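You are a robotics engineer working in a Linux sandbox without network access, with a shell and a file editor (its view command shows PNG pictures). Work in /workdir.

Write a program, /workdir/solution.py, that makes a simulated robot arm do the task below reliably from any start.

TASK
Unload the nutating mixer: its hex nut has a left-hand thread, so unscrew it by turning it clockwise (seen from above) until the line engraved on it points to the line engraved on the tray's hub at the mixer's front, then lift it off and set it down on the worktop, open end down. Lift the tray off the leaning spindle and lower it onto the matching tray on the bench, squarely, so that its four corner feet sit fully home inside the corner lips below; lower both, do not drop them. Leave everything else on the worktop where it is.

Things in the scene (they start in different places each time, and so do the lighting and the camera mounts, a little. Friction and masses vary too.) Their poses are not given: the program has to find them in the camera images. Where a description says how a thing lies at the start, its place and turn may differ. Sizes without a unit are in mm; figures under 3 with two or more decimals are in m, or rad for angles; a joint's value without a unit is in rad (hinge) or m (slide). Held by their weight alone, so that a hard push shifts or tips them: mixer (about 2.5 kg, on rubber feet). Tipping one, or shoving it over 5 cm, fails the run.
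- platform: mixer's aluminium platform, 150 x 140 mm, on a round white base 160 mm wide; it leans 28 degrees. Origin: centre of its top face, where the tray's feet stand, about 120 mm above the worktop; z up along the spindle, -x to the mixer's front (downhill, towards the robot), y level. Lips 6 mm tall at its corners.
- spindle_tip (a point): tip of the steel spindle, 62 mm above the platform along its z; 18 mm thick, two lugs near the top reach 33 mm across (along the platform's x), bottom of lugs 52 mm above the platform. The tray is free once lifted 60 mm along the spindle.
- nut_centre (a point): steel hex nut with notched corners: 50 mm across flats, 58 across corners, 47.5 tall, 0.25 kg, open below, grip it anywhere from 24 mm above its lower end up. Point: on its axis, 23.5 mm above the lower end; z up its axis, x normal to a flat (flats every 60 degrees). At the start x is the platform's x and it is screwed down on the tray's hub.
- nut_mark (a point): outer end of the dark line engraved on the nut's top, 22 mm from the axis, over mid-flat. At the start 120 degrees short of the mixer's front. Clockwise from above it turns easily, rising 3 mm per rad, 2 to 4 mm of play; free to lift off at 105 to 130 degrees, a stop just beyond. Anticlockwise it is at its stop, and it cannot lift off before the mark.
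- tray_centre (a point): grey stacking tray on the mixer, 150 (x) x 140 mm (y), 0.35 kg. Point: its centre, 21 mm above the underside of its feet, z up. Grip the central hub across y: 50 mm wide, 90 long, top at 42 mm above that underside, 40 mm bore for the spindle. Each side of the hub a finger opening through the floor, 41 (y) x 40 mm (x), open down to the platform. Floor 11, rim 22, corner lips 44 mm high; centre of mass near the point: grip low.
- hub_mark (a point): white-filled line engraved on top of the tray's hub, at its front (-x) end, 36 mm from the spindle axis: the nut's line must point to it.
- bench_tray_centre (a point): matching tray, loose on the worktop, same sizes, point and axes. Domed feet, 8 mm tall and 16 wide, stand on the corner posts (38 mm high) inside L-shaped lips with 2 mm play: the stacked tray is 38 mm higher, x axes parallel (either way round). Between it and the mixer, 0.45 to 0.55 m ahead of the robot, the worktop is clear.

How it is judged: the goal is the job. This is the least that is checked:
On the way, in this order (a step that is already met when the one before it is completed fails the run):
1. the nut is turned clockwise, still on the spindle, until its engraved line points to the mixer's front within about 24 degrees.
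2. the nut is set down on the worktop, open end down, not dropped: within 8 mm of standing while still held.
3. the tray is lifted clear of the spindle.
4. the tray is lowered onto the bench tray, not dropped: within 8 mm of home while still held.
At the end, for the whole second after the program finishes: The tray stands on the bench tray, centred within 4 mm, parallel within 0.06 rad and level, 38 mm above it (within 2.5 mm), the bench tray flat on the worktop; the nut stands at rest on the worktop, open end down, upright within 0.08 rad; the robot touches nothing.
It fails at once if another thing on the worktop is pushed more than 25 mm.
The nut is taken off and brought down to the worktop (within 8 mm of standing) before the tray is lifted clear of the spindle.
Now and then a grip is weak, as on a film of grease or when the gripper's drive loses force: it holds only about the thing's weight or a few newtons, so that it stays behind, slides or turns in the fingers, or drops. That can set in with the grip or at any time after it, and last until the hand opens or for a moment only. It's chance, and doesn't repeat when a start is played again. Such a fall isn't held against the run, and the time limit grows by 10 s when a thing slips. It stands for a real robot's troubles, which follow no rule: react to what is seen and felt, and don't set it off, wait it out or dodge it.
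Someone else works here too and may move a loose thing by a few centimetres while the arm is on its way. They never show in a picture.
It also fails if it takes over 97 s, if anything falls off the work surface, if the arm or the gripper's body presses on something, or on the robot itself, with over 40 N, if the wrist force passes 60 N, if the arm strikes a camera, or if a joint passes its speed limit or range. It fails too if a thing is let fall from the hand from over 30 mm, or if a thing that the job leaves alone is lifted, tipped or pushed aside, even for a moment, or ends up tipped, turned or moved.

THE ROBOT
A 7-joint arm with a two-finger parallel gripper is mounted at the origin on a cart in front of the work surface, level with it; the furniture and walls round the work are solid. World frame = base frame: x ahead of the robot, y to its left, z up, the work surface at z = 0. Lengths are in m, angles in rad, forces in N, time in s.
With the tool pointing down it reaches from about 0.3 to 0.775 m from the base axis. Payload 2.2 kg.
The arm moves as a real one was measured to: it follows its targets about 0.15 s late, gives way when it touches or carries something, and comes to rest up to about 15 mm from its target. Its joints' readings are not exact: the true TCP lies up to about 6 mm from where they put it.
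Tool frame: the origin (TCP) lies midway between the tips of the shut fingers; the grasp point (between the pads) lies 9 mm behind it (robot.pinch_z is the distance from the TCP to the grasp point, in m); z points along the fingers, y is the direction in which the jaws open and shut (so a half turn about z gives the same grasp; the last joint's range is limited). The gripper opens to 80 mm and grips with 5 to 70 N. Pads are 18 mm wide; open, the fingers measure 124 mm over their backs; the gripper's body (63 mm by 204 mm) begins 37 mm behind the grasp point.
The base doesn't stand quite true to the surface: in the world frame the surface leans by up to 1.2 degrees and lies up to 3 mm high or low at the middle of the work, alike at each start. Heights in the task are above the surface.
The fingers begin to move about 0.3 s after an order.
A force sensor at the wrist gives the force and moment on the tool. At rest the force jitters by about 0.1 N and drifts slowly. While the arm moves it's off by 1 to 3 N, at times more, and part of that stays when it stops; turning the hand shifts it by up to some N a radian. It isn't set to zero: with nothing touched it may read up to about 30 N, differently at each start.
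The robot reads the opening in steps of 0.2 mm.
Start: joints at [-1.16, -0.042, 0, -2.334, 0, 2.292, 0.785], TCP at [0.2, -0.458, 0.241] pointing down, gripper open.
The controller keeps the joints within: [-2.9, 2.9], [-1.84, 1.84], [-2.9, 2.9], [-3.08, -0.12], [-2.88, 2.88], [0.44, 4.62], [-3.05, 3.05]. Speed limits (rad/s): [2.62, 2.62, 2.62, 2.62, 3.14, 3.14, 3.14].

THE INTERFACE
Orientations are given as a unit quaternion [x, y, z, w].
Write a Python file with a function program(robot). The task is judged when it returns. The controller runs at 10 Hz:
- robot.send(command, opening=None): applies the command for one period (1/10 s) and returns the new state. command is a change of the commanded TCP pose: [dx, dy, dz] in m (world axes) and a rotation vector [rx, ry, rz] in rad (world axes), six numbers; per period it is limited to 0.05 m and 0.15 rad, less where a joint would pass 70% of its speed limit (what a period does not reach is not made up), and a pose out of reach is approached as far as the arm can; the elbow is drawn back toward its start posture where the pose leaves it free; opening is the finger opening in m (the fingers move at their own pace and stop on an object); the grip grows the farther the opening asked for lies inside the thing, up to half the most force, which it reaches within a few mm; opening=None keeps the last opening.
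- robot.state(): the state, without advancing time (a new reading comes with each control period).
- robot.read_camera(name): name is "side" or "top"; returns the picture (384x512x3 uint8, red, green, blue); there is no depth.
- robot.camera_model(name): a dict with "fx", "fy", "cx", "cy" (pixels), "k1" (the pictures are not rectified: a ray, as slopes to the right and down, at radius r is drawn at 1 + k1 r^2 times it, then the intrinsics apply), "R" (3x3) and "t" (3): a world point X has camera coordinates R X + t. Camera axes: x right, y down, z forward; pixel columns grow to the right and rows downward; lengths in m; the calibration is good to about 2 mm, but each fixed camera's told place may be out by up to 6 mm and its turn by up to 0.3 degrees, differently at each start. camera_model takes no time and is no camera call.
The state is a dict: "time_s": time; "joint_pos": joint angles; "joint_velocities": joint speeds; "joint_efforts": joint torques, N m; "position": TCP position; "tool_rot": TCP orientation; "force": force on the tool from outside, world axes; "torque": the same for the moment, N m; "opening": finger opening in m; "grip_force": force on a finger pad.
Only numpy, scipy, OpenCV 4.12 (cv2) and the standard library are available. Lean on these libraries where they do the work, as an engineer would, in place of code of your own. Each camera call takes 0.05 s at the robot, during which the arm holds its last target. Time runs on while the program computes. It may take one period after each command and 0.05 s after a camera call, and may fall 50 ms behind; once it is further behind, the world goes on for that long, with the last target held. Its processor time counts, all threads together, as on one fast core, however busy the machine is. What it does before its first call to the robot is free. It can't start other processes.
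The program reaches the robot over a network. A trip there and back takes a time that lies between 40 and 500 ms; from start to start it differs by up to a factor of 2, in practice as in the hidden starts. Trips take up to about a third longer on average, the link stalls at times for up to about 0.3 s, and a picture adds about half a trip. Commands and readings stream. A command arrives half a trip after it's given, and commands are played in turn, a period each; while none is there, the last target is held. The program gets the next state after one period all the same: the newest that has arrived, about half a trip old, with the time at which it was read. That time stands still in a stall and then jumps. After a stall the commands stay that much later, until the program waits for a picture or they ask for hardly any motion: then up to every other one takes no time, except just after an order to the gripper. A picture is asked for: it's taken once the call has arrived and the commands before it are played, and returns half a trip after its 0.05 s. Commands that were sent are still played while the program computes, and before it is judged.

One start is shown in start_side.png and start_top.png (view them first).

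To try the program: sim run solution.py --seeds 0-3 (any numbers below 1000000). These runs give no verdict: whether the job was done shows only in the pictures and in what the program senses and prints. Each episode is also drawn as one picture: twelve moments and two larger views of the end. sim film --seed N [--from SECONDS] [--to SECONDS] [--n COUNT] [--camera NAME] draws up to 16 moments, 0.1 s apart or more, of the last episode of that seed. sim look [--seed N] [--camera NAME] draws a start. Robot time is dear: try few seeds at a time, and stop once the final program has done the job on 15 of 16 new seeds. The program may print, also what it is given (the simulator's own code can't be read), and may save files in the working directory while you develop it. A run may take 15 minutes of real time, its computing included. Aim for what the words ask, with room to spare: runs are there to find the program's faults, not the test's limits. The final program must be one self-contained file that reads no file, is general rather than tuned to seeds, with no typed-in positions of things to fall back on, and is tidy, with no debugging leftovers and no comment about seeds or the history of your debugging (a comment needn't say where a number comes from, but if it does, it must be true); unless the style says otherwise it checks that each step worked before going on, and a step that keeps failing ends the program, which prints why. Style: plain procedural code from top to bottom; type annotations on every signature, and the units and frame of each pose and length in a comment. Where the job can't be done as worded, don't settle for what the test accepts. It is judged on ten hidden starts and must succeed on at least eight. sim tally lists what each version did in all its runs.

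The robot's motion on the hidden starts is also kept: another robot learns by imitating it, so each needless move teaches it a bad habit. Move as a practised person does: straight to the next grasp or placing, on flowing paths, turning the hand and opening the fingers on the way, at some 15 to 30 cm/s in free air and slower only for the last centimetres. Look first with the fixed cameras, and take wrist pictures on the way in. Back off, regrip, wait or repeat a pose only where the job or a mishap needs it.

View /workdir/start_side.png

View /workdir/start_top.png

```bash
cd /workdir; ls -la; sim --help; sim run --help; sim film --help; sim look --help; nproc; python3 -c "import cv2,scipy,numpy;print(cv2.__version__,scipy.__version__,numpy.__version__)"; python3 -c "import matplotlib"
```

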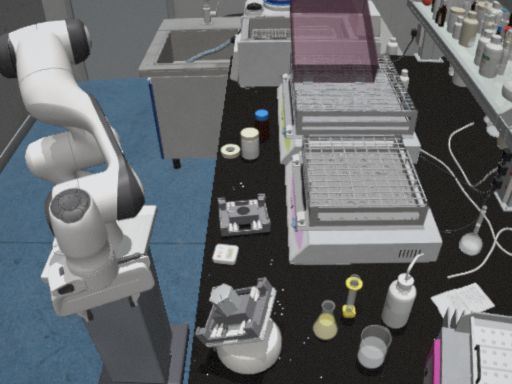

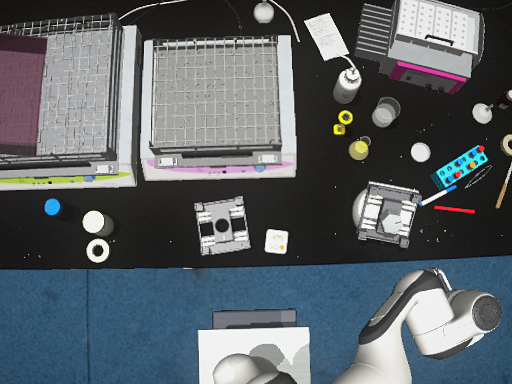

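```text
total 660
drwxr-xr-x  3 agent agent   4096 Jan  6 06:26 .
drwxr-xr-x 23 root  root    4096 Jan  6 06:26 ..
drwxr-xr-x  2 agent agent   4096 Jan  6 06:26 pics
-rw-r--r--  1 agent agent 326504 Jan  1  1970 start_side.png
-rw-r--r--  1 agent agent 335721 Jan  1  1970 start_top.png
usage: sim [-h] {run,look,film,tally} ...

positional arguments:
  {run,look,film,tally}

options:
  -h, --help            show this help message and exit
usage: sim run [-h] [--seeds SEEDS] [--film] program

positional arguments:
  program

options:
  -h, --help     show this help message and exit
  --seeds SEEDS
  --film
usage: sim film [-h] [--seed SEED] [--from START] [--to STOP] [--n N]
                [--camera CAMERA]

options:
  -h, --help       show this help message and exit
  --seed SEED
  --from START
  --to STOP
  --n N
  --camera CAMERA
usage: sim look [-h] [--seed SEED] [--camera CAMERA]

options:
  -h, --help       show this help message and exit
  --seed SEED
  --camera CAMERA
4
4.12.0 1.16.1 2.3.5
Traceback (most recent call last):
  File "<string>", line 1, in <module>
    import matplotlib
ModuleNotFoundError: No module named 'matplotlib'
```

```bash
cd /workdir; mkdir -p dev; cat > dev/grab.py <<'E'
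import numpy as np, cv2, pickle, time, os
def program(robot):
    s=robot.state(); print(s, robot.pinch_z, [a for a in dir(robot) if not a.startswith('_')])
    d={'state':s}
    for n in ('side','top'):
        d[n+'_m']=robot.camera_model(n); print(d[n+'_m'])
        d[n]=[robot.read_camera(n) for _ in range(2)]
        print(robot.state()['time_s'])
    k=len([f for f in os.listdir('/workdir/dev') if f.startswith('g_')])
    pickle.dump(d,open(f'g_{k}.pkl','wb'))
    print(os.getcwd())
E
sim run dev/grab.py --seeds 0; ls . dev pics; sim look --seed 1
python3 -c "
import cv2
a=cv2.imread('start_side.png');b=cv2.imread('start_top.png')
f=lambda i:cv2.resize(i,None,fx=6,fy=6,interpolation=cv2.INTER_CUBIC)
import numpy as np
cv2.imwrite('dev/z.png',np.vstack([np.hstack([f(a[275:380,190:300]),f(b[160:265,335:445])]),np.hstack([f(a[175:260,190:300]),f(b[185:270,175:285])])]))"
```

View /workdir/dev/z.png

```text
seed 0: ran (1.84 s)
  peaks (forces smoothed over 0.04 s; joint_speed as a share of its limit): {'wrist_N': 0.06, 'joint_speed': 0.0}
  printed:
    {'time_s': 0.0, 'joint_pos': array([-1.16010133e+00, -3.95271161e-02,  1.02981600e-04, -2.33406159e+00,
           -7.65206585e-06,  2.29249313e+00,  7.85402886e-01]), 'joint_velocities': array([-7.06306823e-04, -2.96861216e-04, -3.94376014e-04,  7.36388419e-05,
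            2.27180731e-04,  1.27432078e-03,  2.30460103e-04]), 'joint_efforts': array([-1.63319212e-01, -2.69297051e+01, -1.14876229e-01,  2.12164103e+01,
            4.71308476e-01,  2.39256358e+00,  1.24232167e-02]), 'position': array([ 0.19961995, -0.4582882 ,  0.2401732 ]), 'tool_rot': array([ 8.36462420e-01, -5.48023338e-01, -8.56443632e-04, -5.55247134e-04]), 'force': array([  6.59632255,  12.67273835, -21.22649197]), 'torque': array([ 0.39001336, -0.02011517,  0.10661546]), 'grip_force': 0.0, 'opening': 0.08056} 0.0088 ['PlanningError', 'camera_model', 'pinch_z', 'read_camera', 'send', 'state']
    {'fx': 478.10553975043337, 'fy': 478.10553975043337, 'cx': 260.04399229351236, 'cy': 202.38597116641014, 'k1': -0.180870036411236, 'R': array([[ 0.99977363,  0.00255918, -0.0211221 ],
           [-0.01450615, -0.64424839, -0.76467874],
           [-0.01556483,  0.76481204, -0.64406543]]), 't': array([-0.48127374,  0.10050528,  1.43912694])}
    0.25
    {'fx': 501.00154265232305, 'fy': 501.00154265232305, 'cx': 257.9613348050631, 'cy': 194.06030747223437, 'k1': -0.21123742392582123, 'R': array([[ 2.58133827e-03, -9.99914098e-01, -1.28504017e-02],
           [-9.85216131e-01, -3.41730334e-04, -1.71315667e-01],
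           [ 1.71296559e-01,  1.31026467e-02, -9.85132382e-01]]), 't': array([-0.00973714,  0.52357165,  1.37726493])}
    0.5167
    /workdir
1 run
.:
dev
g_0.pkl
pics
start_side.png
start_top.png

dev:
grab.py

pics:
picture: /workdir/pics/look_1.png
```

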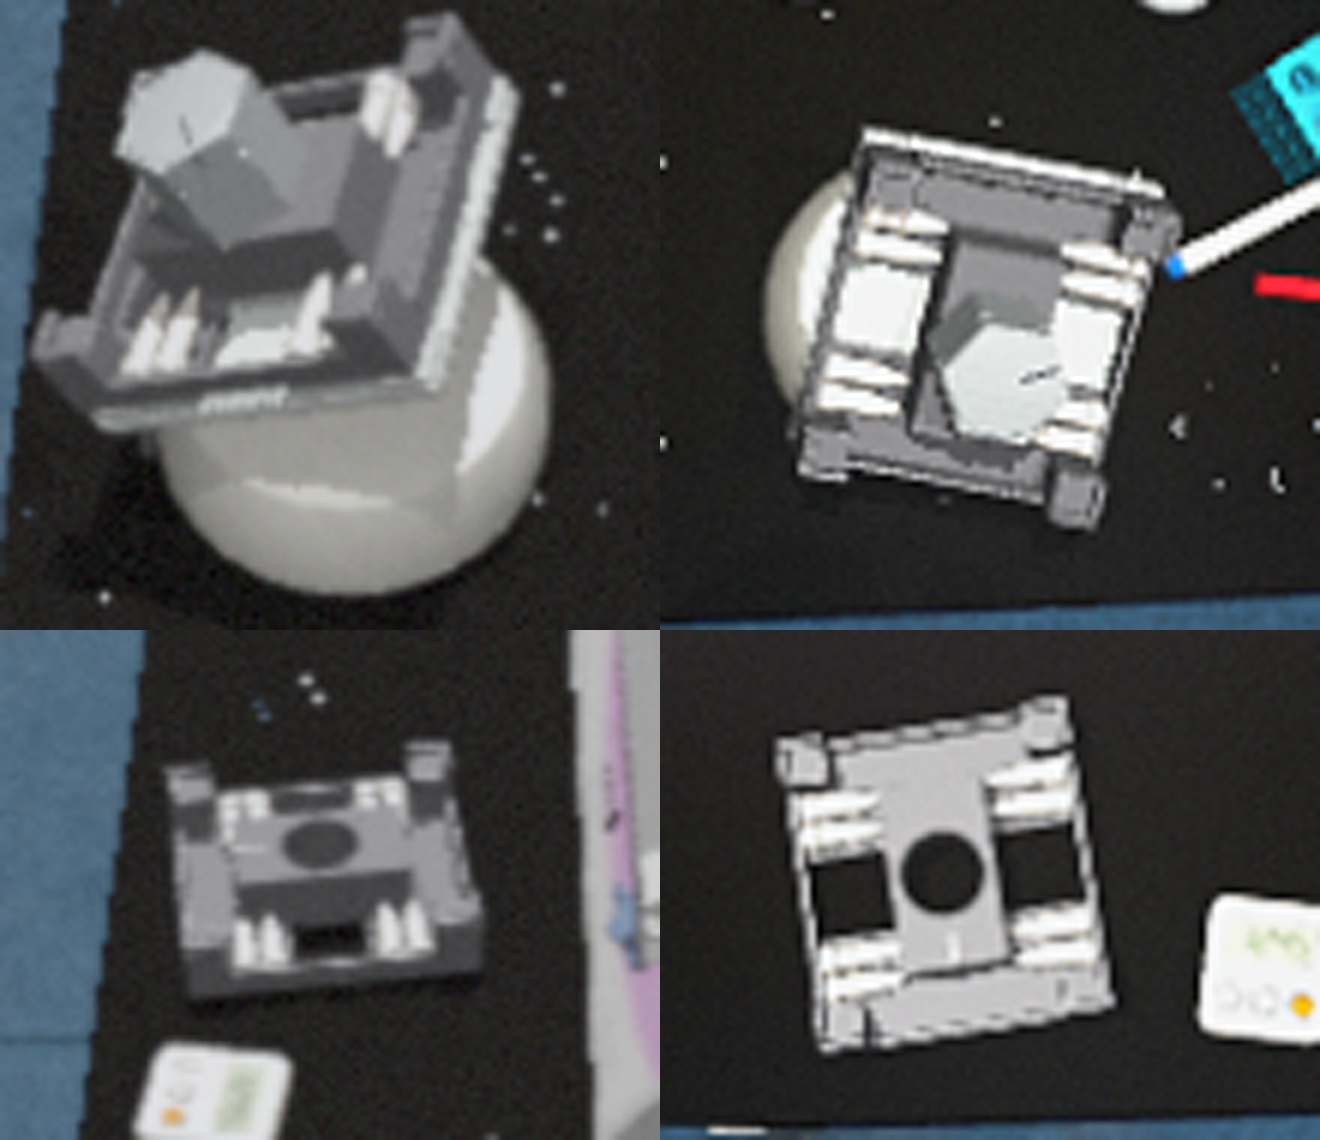

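```bash
cd /workdir; rm g_0.pkl; cat > dev/grab.py <<'E'
import numpy as np, cv2, pickle, time, os
def program(robot):
    s=robot.state()
    d={'state':s}
    for n in ('side','top'):
        d[n+'_m']=robot.camera_model(n)
        d[n]=[robot.read_camera(n) for _ in range(2)]
    print(robot.state()['time_s'])
    key=int(abs(d['top_m']['t'][0]*1e9))
    pickle.dump(d,open(f'/workdir/dev/g_{key}.pkl','wb'))
    print(key)
E
sim run dev/grab.py --seeds 0-11 | tee dev/grab.log; ls . dev pics
```

View /workdir/pics/look_1.png

```text
seed 0: ran (1.84 s)
  peaks (forces smoothed over 0.04 s; joint_speed as a share of its limit): {'wrist_N': 0.06, 'joint_speed': 0.0}
  printed:
    0.5167
    9737140
seed 1: ran (2.16 s, 0.05 s of it while the program computed)
  peaks (forces smoothed over 0.04 s; joint_speed as a share of its limit): {'wrist_N': 0.07, 'joint_speed': 0.0}
  printed:
    0.7583
    16643176
seed 2: ran (1.89 s)
  peaks (forces smoothed over 0.04 s; joint_speed as a share of its limit): {'wrist_N': 0.06, 'joint_speed': 0.0}
  printed:
    0.5583
    4856954
seed 3: ran (2.13 s)
  peaks (forces smoothed over 0.04 s; joint_speed as a share of its limit): {'wrist_N': 0.07, 'joint_speed': 0.0}
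  printed:
    0.7667
    14025406
seed 4: ran (2.06 s)
  peaks (forces smoothed over 0.04 s; joint_speed as a share of its limit): {'wrist_N': 0.07, 'joint_speed': 0.0}
  printed:
    0.7083
    14070103
seed 5: ran (2.13 s)
  peaks (forces smoothed over 0.04 s; joint_speed as a share of its limit): {'wrist_N': 0.07, 'joint_speed': 0.0}
  printed:
    0.775
    14087955
seed 6: ran (2.09 s)
  peaks (forces smoothed over 0.04 s; joint_speed as a share of its limit): {'wrist_N': 0.07, 'joint_speed': 0.0}
  printed:
    0.7417
    41440054
seed 7: ran (1.88 s)
  peaks (forces smoothed over 0.04 s; joint_speed as a share of its limit): {'wrist_N': 0.06, 'joint_speed': 0.0}
  printed:
    0.55
    39098862
seed 8: ran (1.89 s)
  peaks (forces smoothed over 0.04 s; joint_speed as a share of its limit): {'wrist_N': 0.06, 'joint_speed': 0.0}
  printed:
    0.5583
    18265353
seed 9: ran (1.85 s)
  peaks (forces smoothed over 0.04 s; joint_speed as a share of its limit): {'wrist_N': 0.06, 'joint_speed': 0.0}
  printed:
    0.525
    8232512
seed 10: ran (1.91 s)
  peaks (forces smoothed over 0.04 s; joint_speed as a share of its limit): {'wrist_N': 0.06, 'joint_speed': 0.0}
  printed:
    0.575
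    28032127
seed 11: ran (2.04 s)
  peaks (forces smoothed over 0.04 s; joint_speed as a share of its limit): {'wrist_N': 0.07, 'joint_speed': 0.0}
  printed:
    0.7
    23339895
12 run
.:
dev
pics
start_side.png
start_top.png

dev:
g_14025406.pkl
g_14070103.pkl
g_14087955.pkl
g_16643176.pkl
g_18265353.pkl
g_23339895.pkl
g_28032127.pkl
g_39098862.pkl
g_41440054.pkl
g_4856954.pkl
g_8232512.pkl
g_9737140.pkl
grab.log
grab.py
z.png

pics:
look_1.png
```

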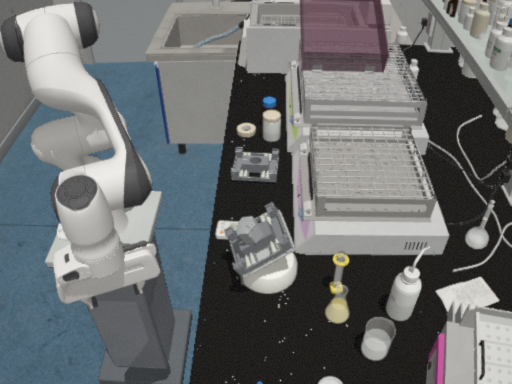

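```bash
cd /workdir/dev; python3 - <<'E'
import re,os,pickle,cv2,numpy as np
t=open('grab.log').read()
for s,k in re.findall(r'seed (\d+):.*?\n    (\d+)\n',t,re.S): os.rename(f'g_{k}.pkl',f's{s}.pkl')
D=[pickle.load(open(f's{i}.pkl','rb')) for i in range(12)]
T=[cv2.resize(d['top'][0][130:290,60:512,::-1],None,fx=2,fy=2,interpolation=cv2.INTER_CUBIC) for d in D]
cv2.imwrite('z.png',np.vstack([np.hstack(T[i:i+2]) for i in range(0,12,2)]))
T=[cv2.resize(d['side'][0][100:384,170:340,::-1],None,fx=2,fy=2,interpolation=cv2.INTER_CUBIC) for d in D]
cv2.imwrite('z2.png',np.vstack([np.hstack(T[i:i+6]) for i in range(0,12,6)]))
for d in D:
  print([ (np.round(-d[n]['R'].T@d[n]['t'],3),round(d[n]['fx']),round(d[n]['k1'],3)) for n in('top_m','side_m')])
print(np.std(D[0]['top'][0].astype(float)-D[0]['top'][1])/1.414)
E
```

View /workdir/dev/z.png

View /workdir/dev/z2.png

```text
[(array([ 0.28 , -0.028,  1.446]), 501, -0.211), (array([ 0.505, -1.035,  0.994]), 478, -0.181)]
[(array([ 0.28 , -0.038,  1.442]), 501, -0.211), (array([ 0.523, -1.03 ,  1.017]), 478, -0.181)]
[(array([ 0.266, -0.046,  1.471]), 501, -0.211), (array([ 0.528, -1.035,  1.012]), 478, -0.181)]
[(array([ 0.281, -0.047,  1.465]), 501, -0.211), (array([ 0.505, -1.037,  1.009]), 478, -0.181)]
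[(array([ 0.282, -0.04 ,  1.438]), 501, -0.211), (array([ 0.512, -1.029,  1.017]), 478, -0.181)]
[(array([ 0.256, -0.04 ,  1.468]), 501, -0.211), (array([ 0.534, -1.04 ,  1.002]), 478, -0.181)]
[(array([ 0.264, -0.059,  1.469]), 501, -0.211), (array([ 0.508, -1.04 ,  1.018]), 478, -0.181)]
[(array([ 0.281, -0.029,  1.439]), 501, -0.211), (array([ 0.507, -1.054,  0.988]), 478, -0.181)]
[(array([ 0.255, -0.034,  1.46 ]), 501, -0.211), (array([ 0.534, -1.027,  1.011]), 478, -0.181)]
[(array([ 0.254, -0.045,  1.466]), 501, -0.211), (array([ 0.524, -1.055,  1.   ]), 478, -0.181)]
[(array([ 0.269, -0.044,  1.472]), 501, -0.211), (array([ 0.52 , -1.014,  0.994]), 478, -0.181)]
[(array([ 0.257, -0.041,  1.44 ]), 501, -0.211), (array([ 0.51 , -1.037,  0.999]), 478, -0.181)]
1.6841439640707296
```

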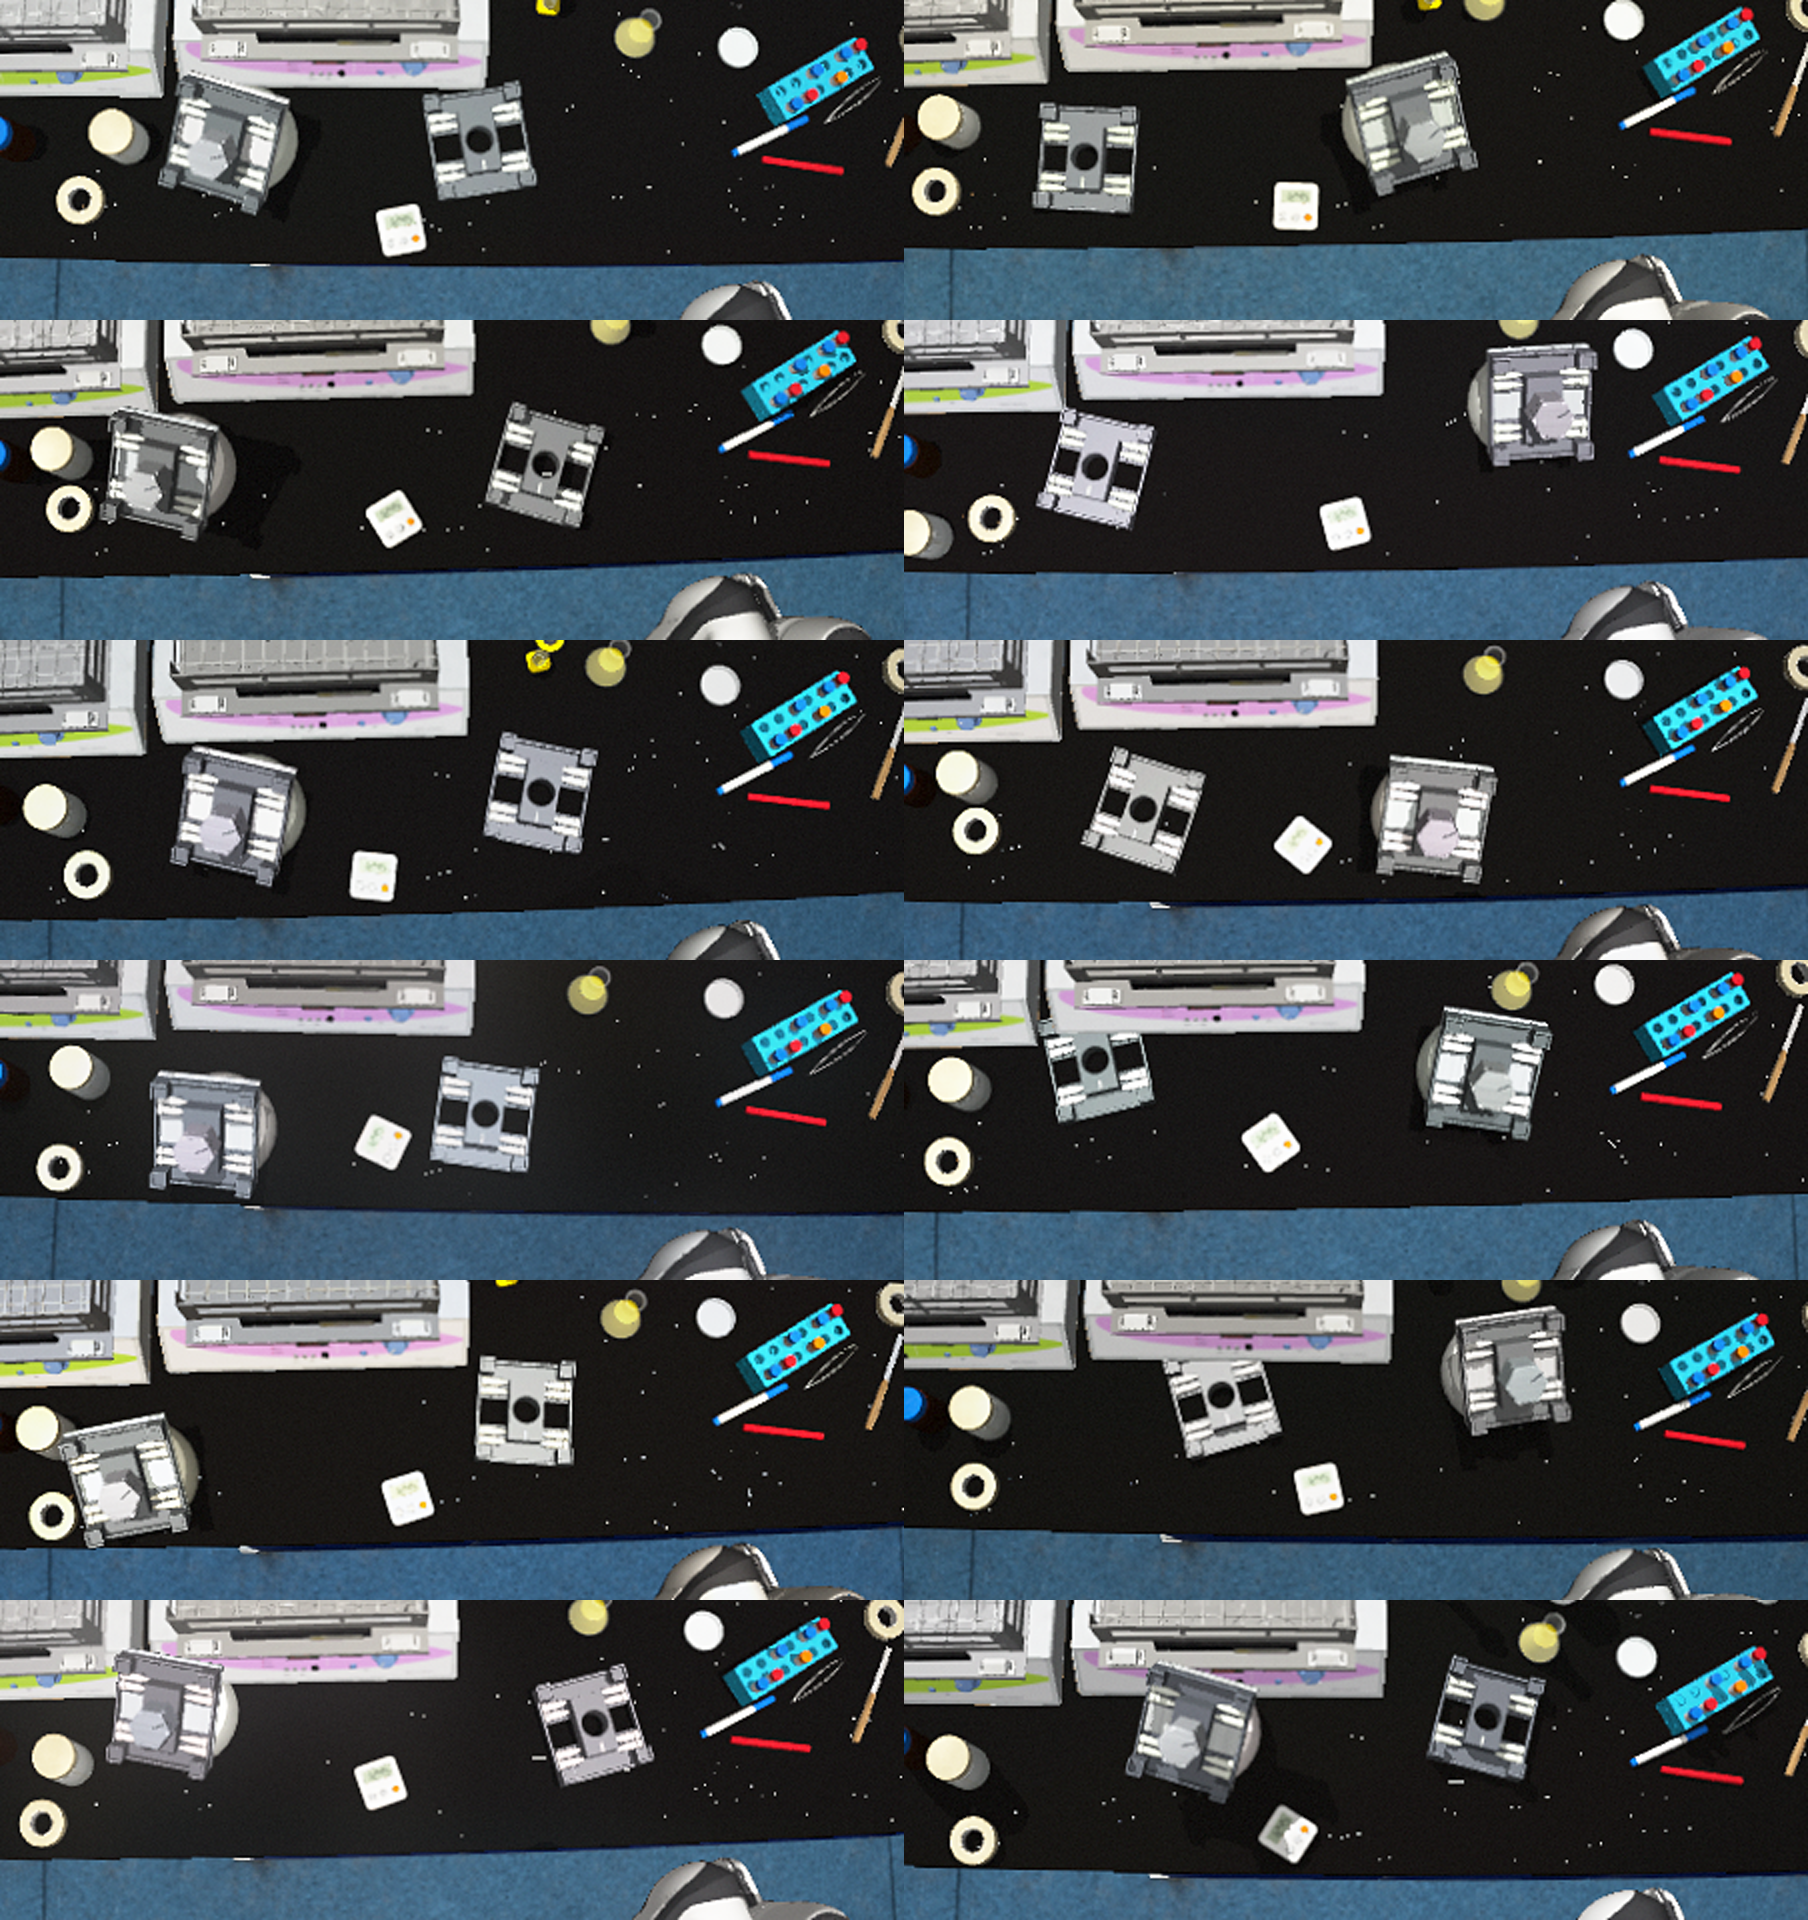

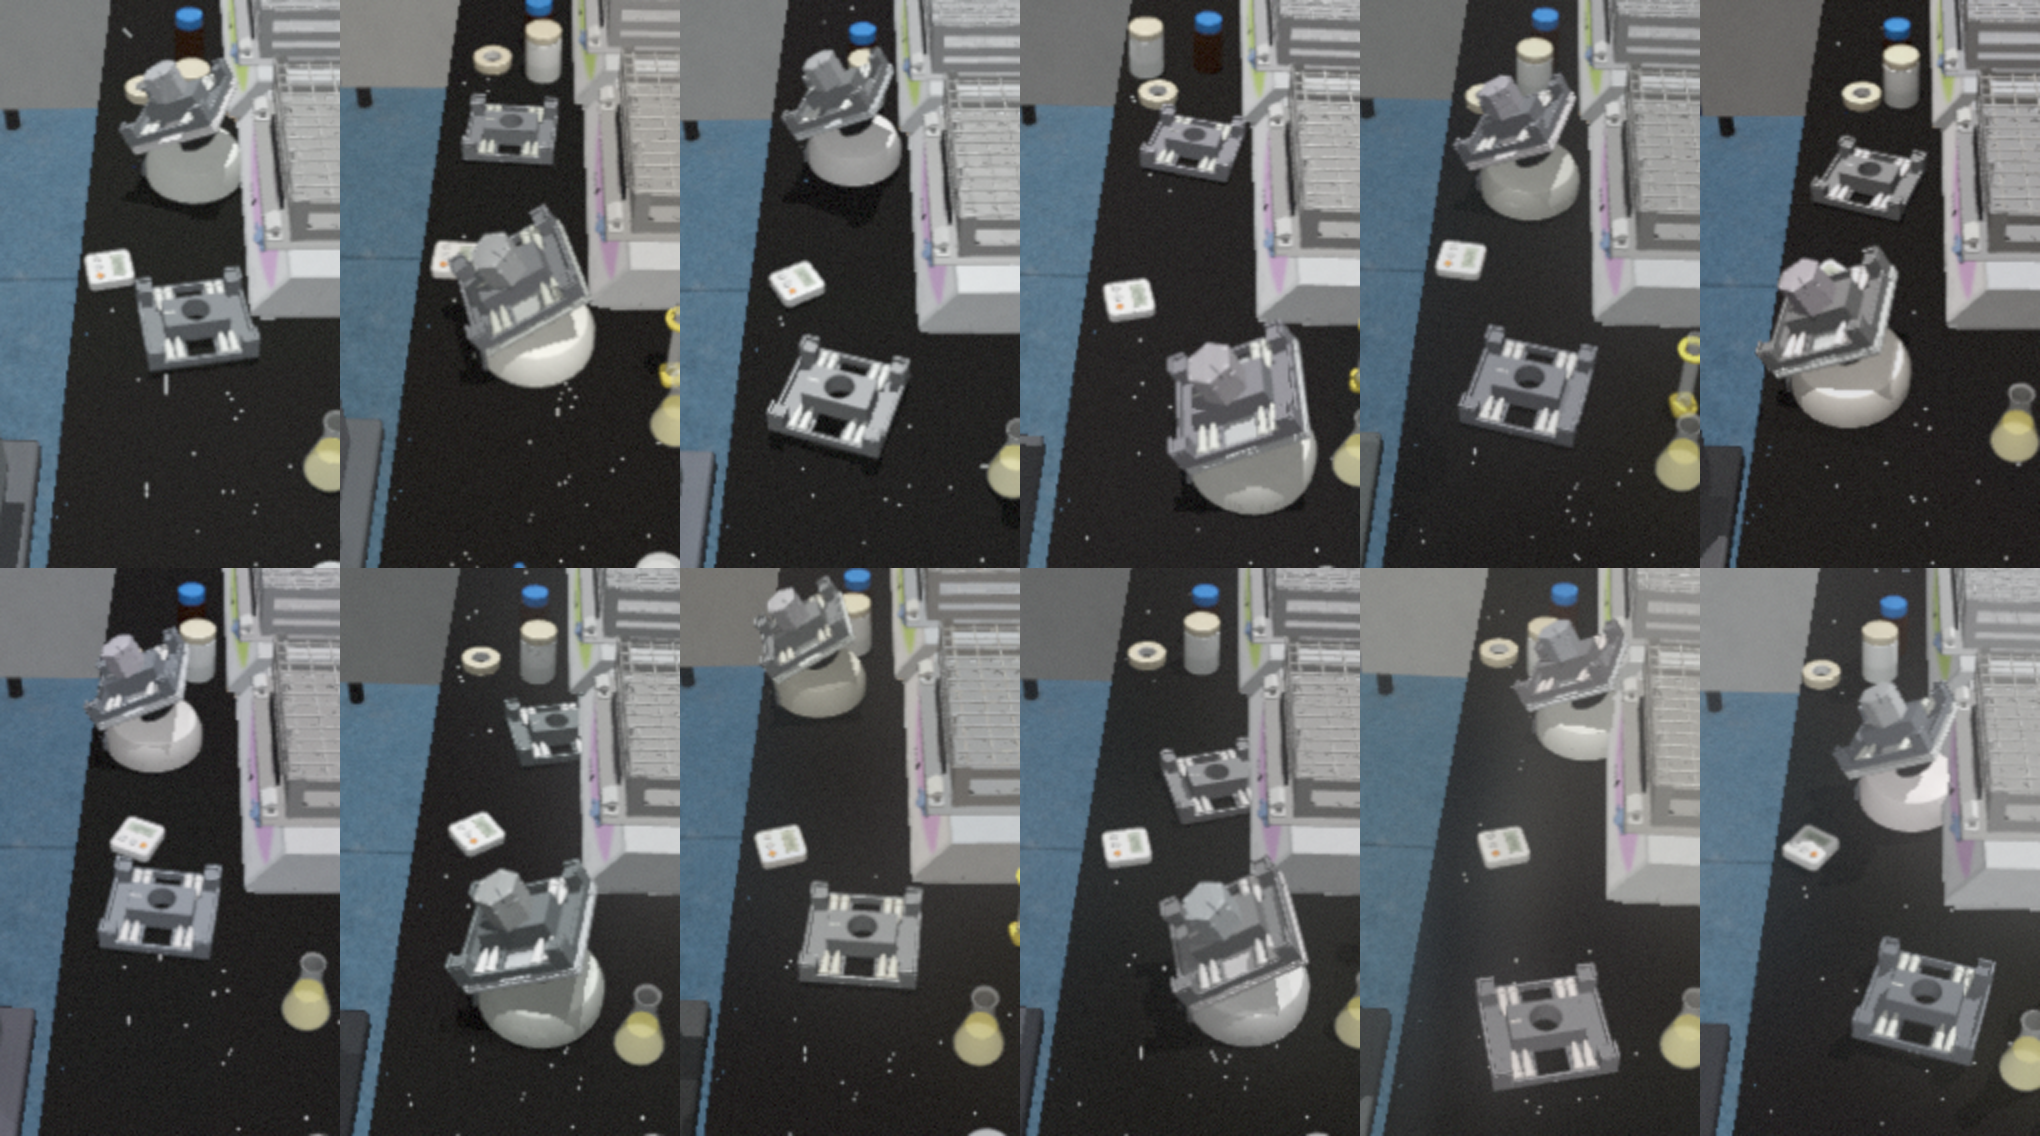

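```bash
cd /workdir/dev; sim look --seed 10 --camera top; python3 - <<'E'
import pickle,cv2,numpy as np
print(cv2.imread('/workdir/pics/look_1.png').shape)
D=[pickle.load(open(f's{i}.pkl','rb')) for i in range(12)]
def crop(s,n,c,r=45,k=10):
    im=np.mean(D[s][n],0)[:,:,::-1].astype(np.uint8)
    return cv2.resize(cv2.getRectSubPix(im,(2*r+1,2*r+1),c),None,fx=k,fy=k,interpolation=cv2.INTER_LANCZOS4)
cv2.imwrite('z.png',np.vstack([np.hstack([crop(10,'side',(263,325)),crop(2,'side',(249,297))]),np.hstack([crop(8,'top',(322,195)),crop(3,'side',(280,305))])]))
E
ls ../pics
```

View /workdir/dev/z.png

```text
picture: /workdir/dev/pics/look_2.png
(384, 512, 3)
look_1.png
```

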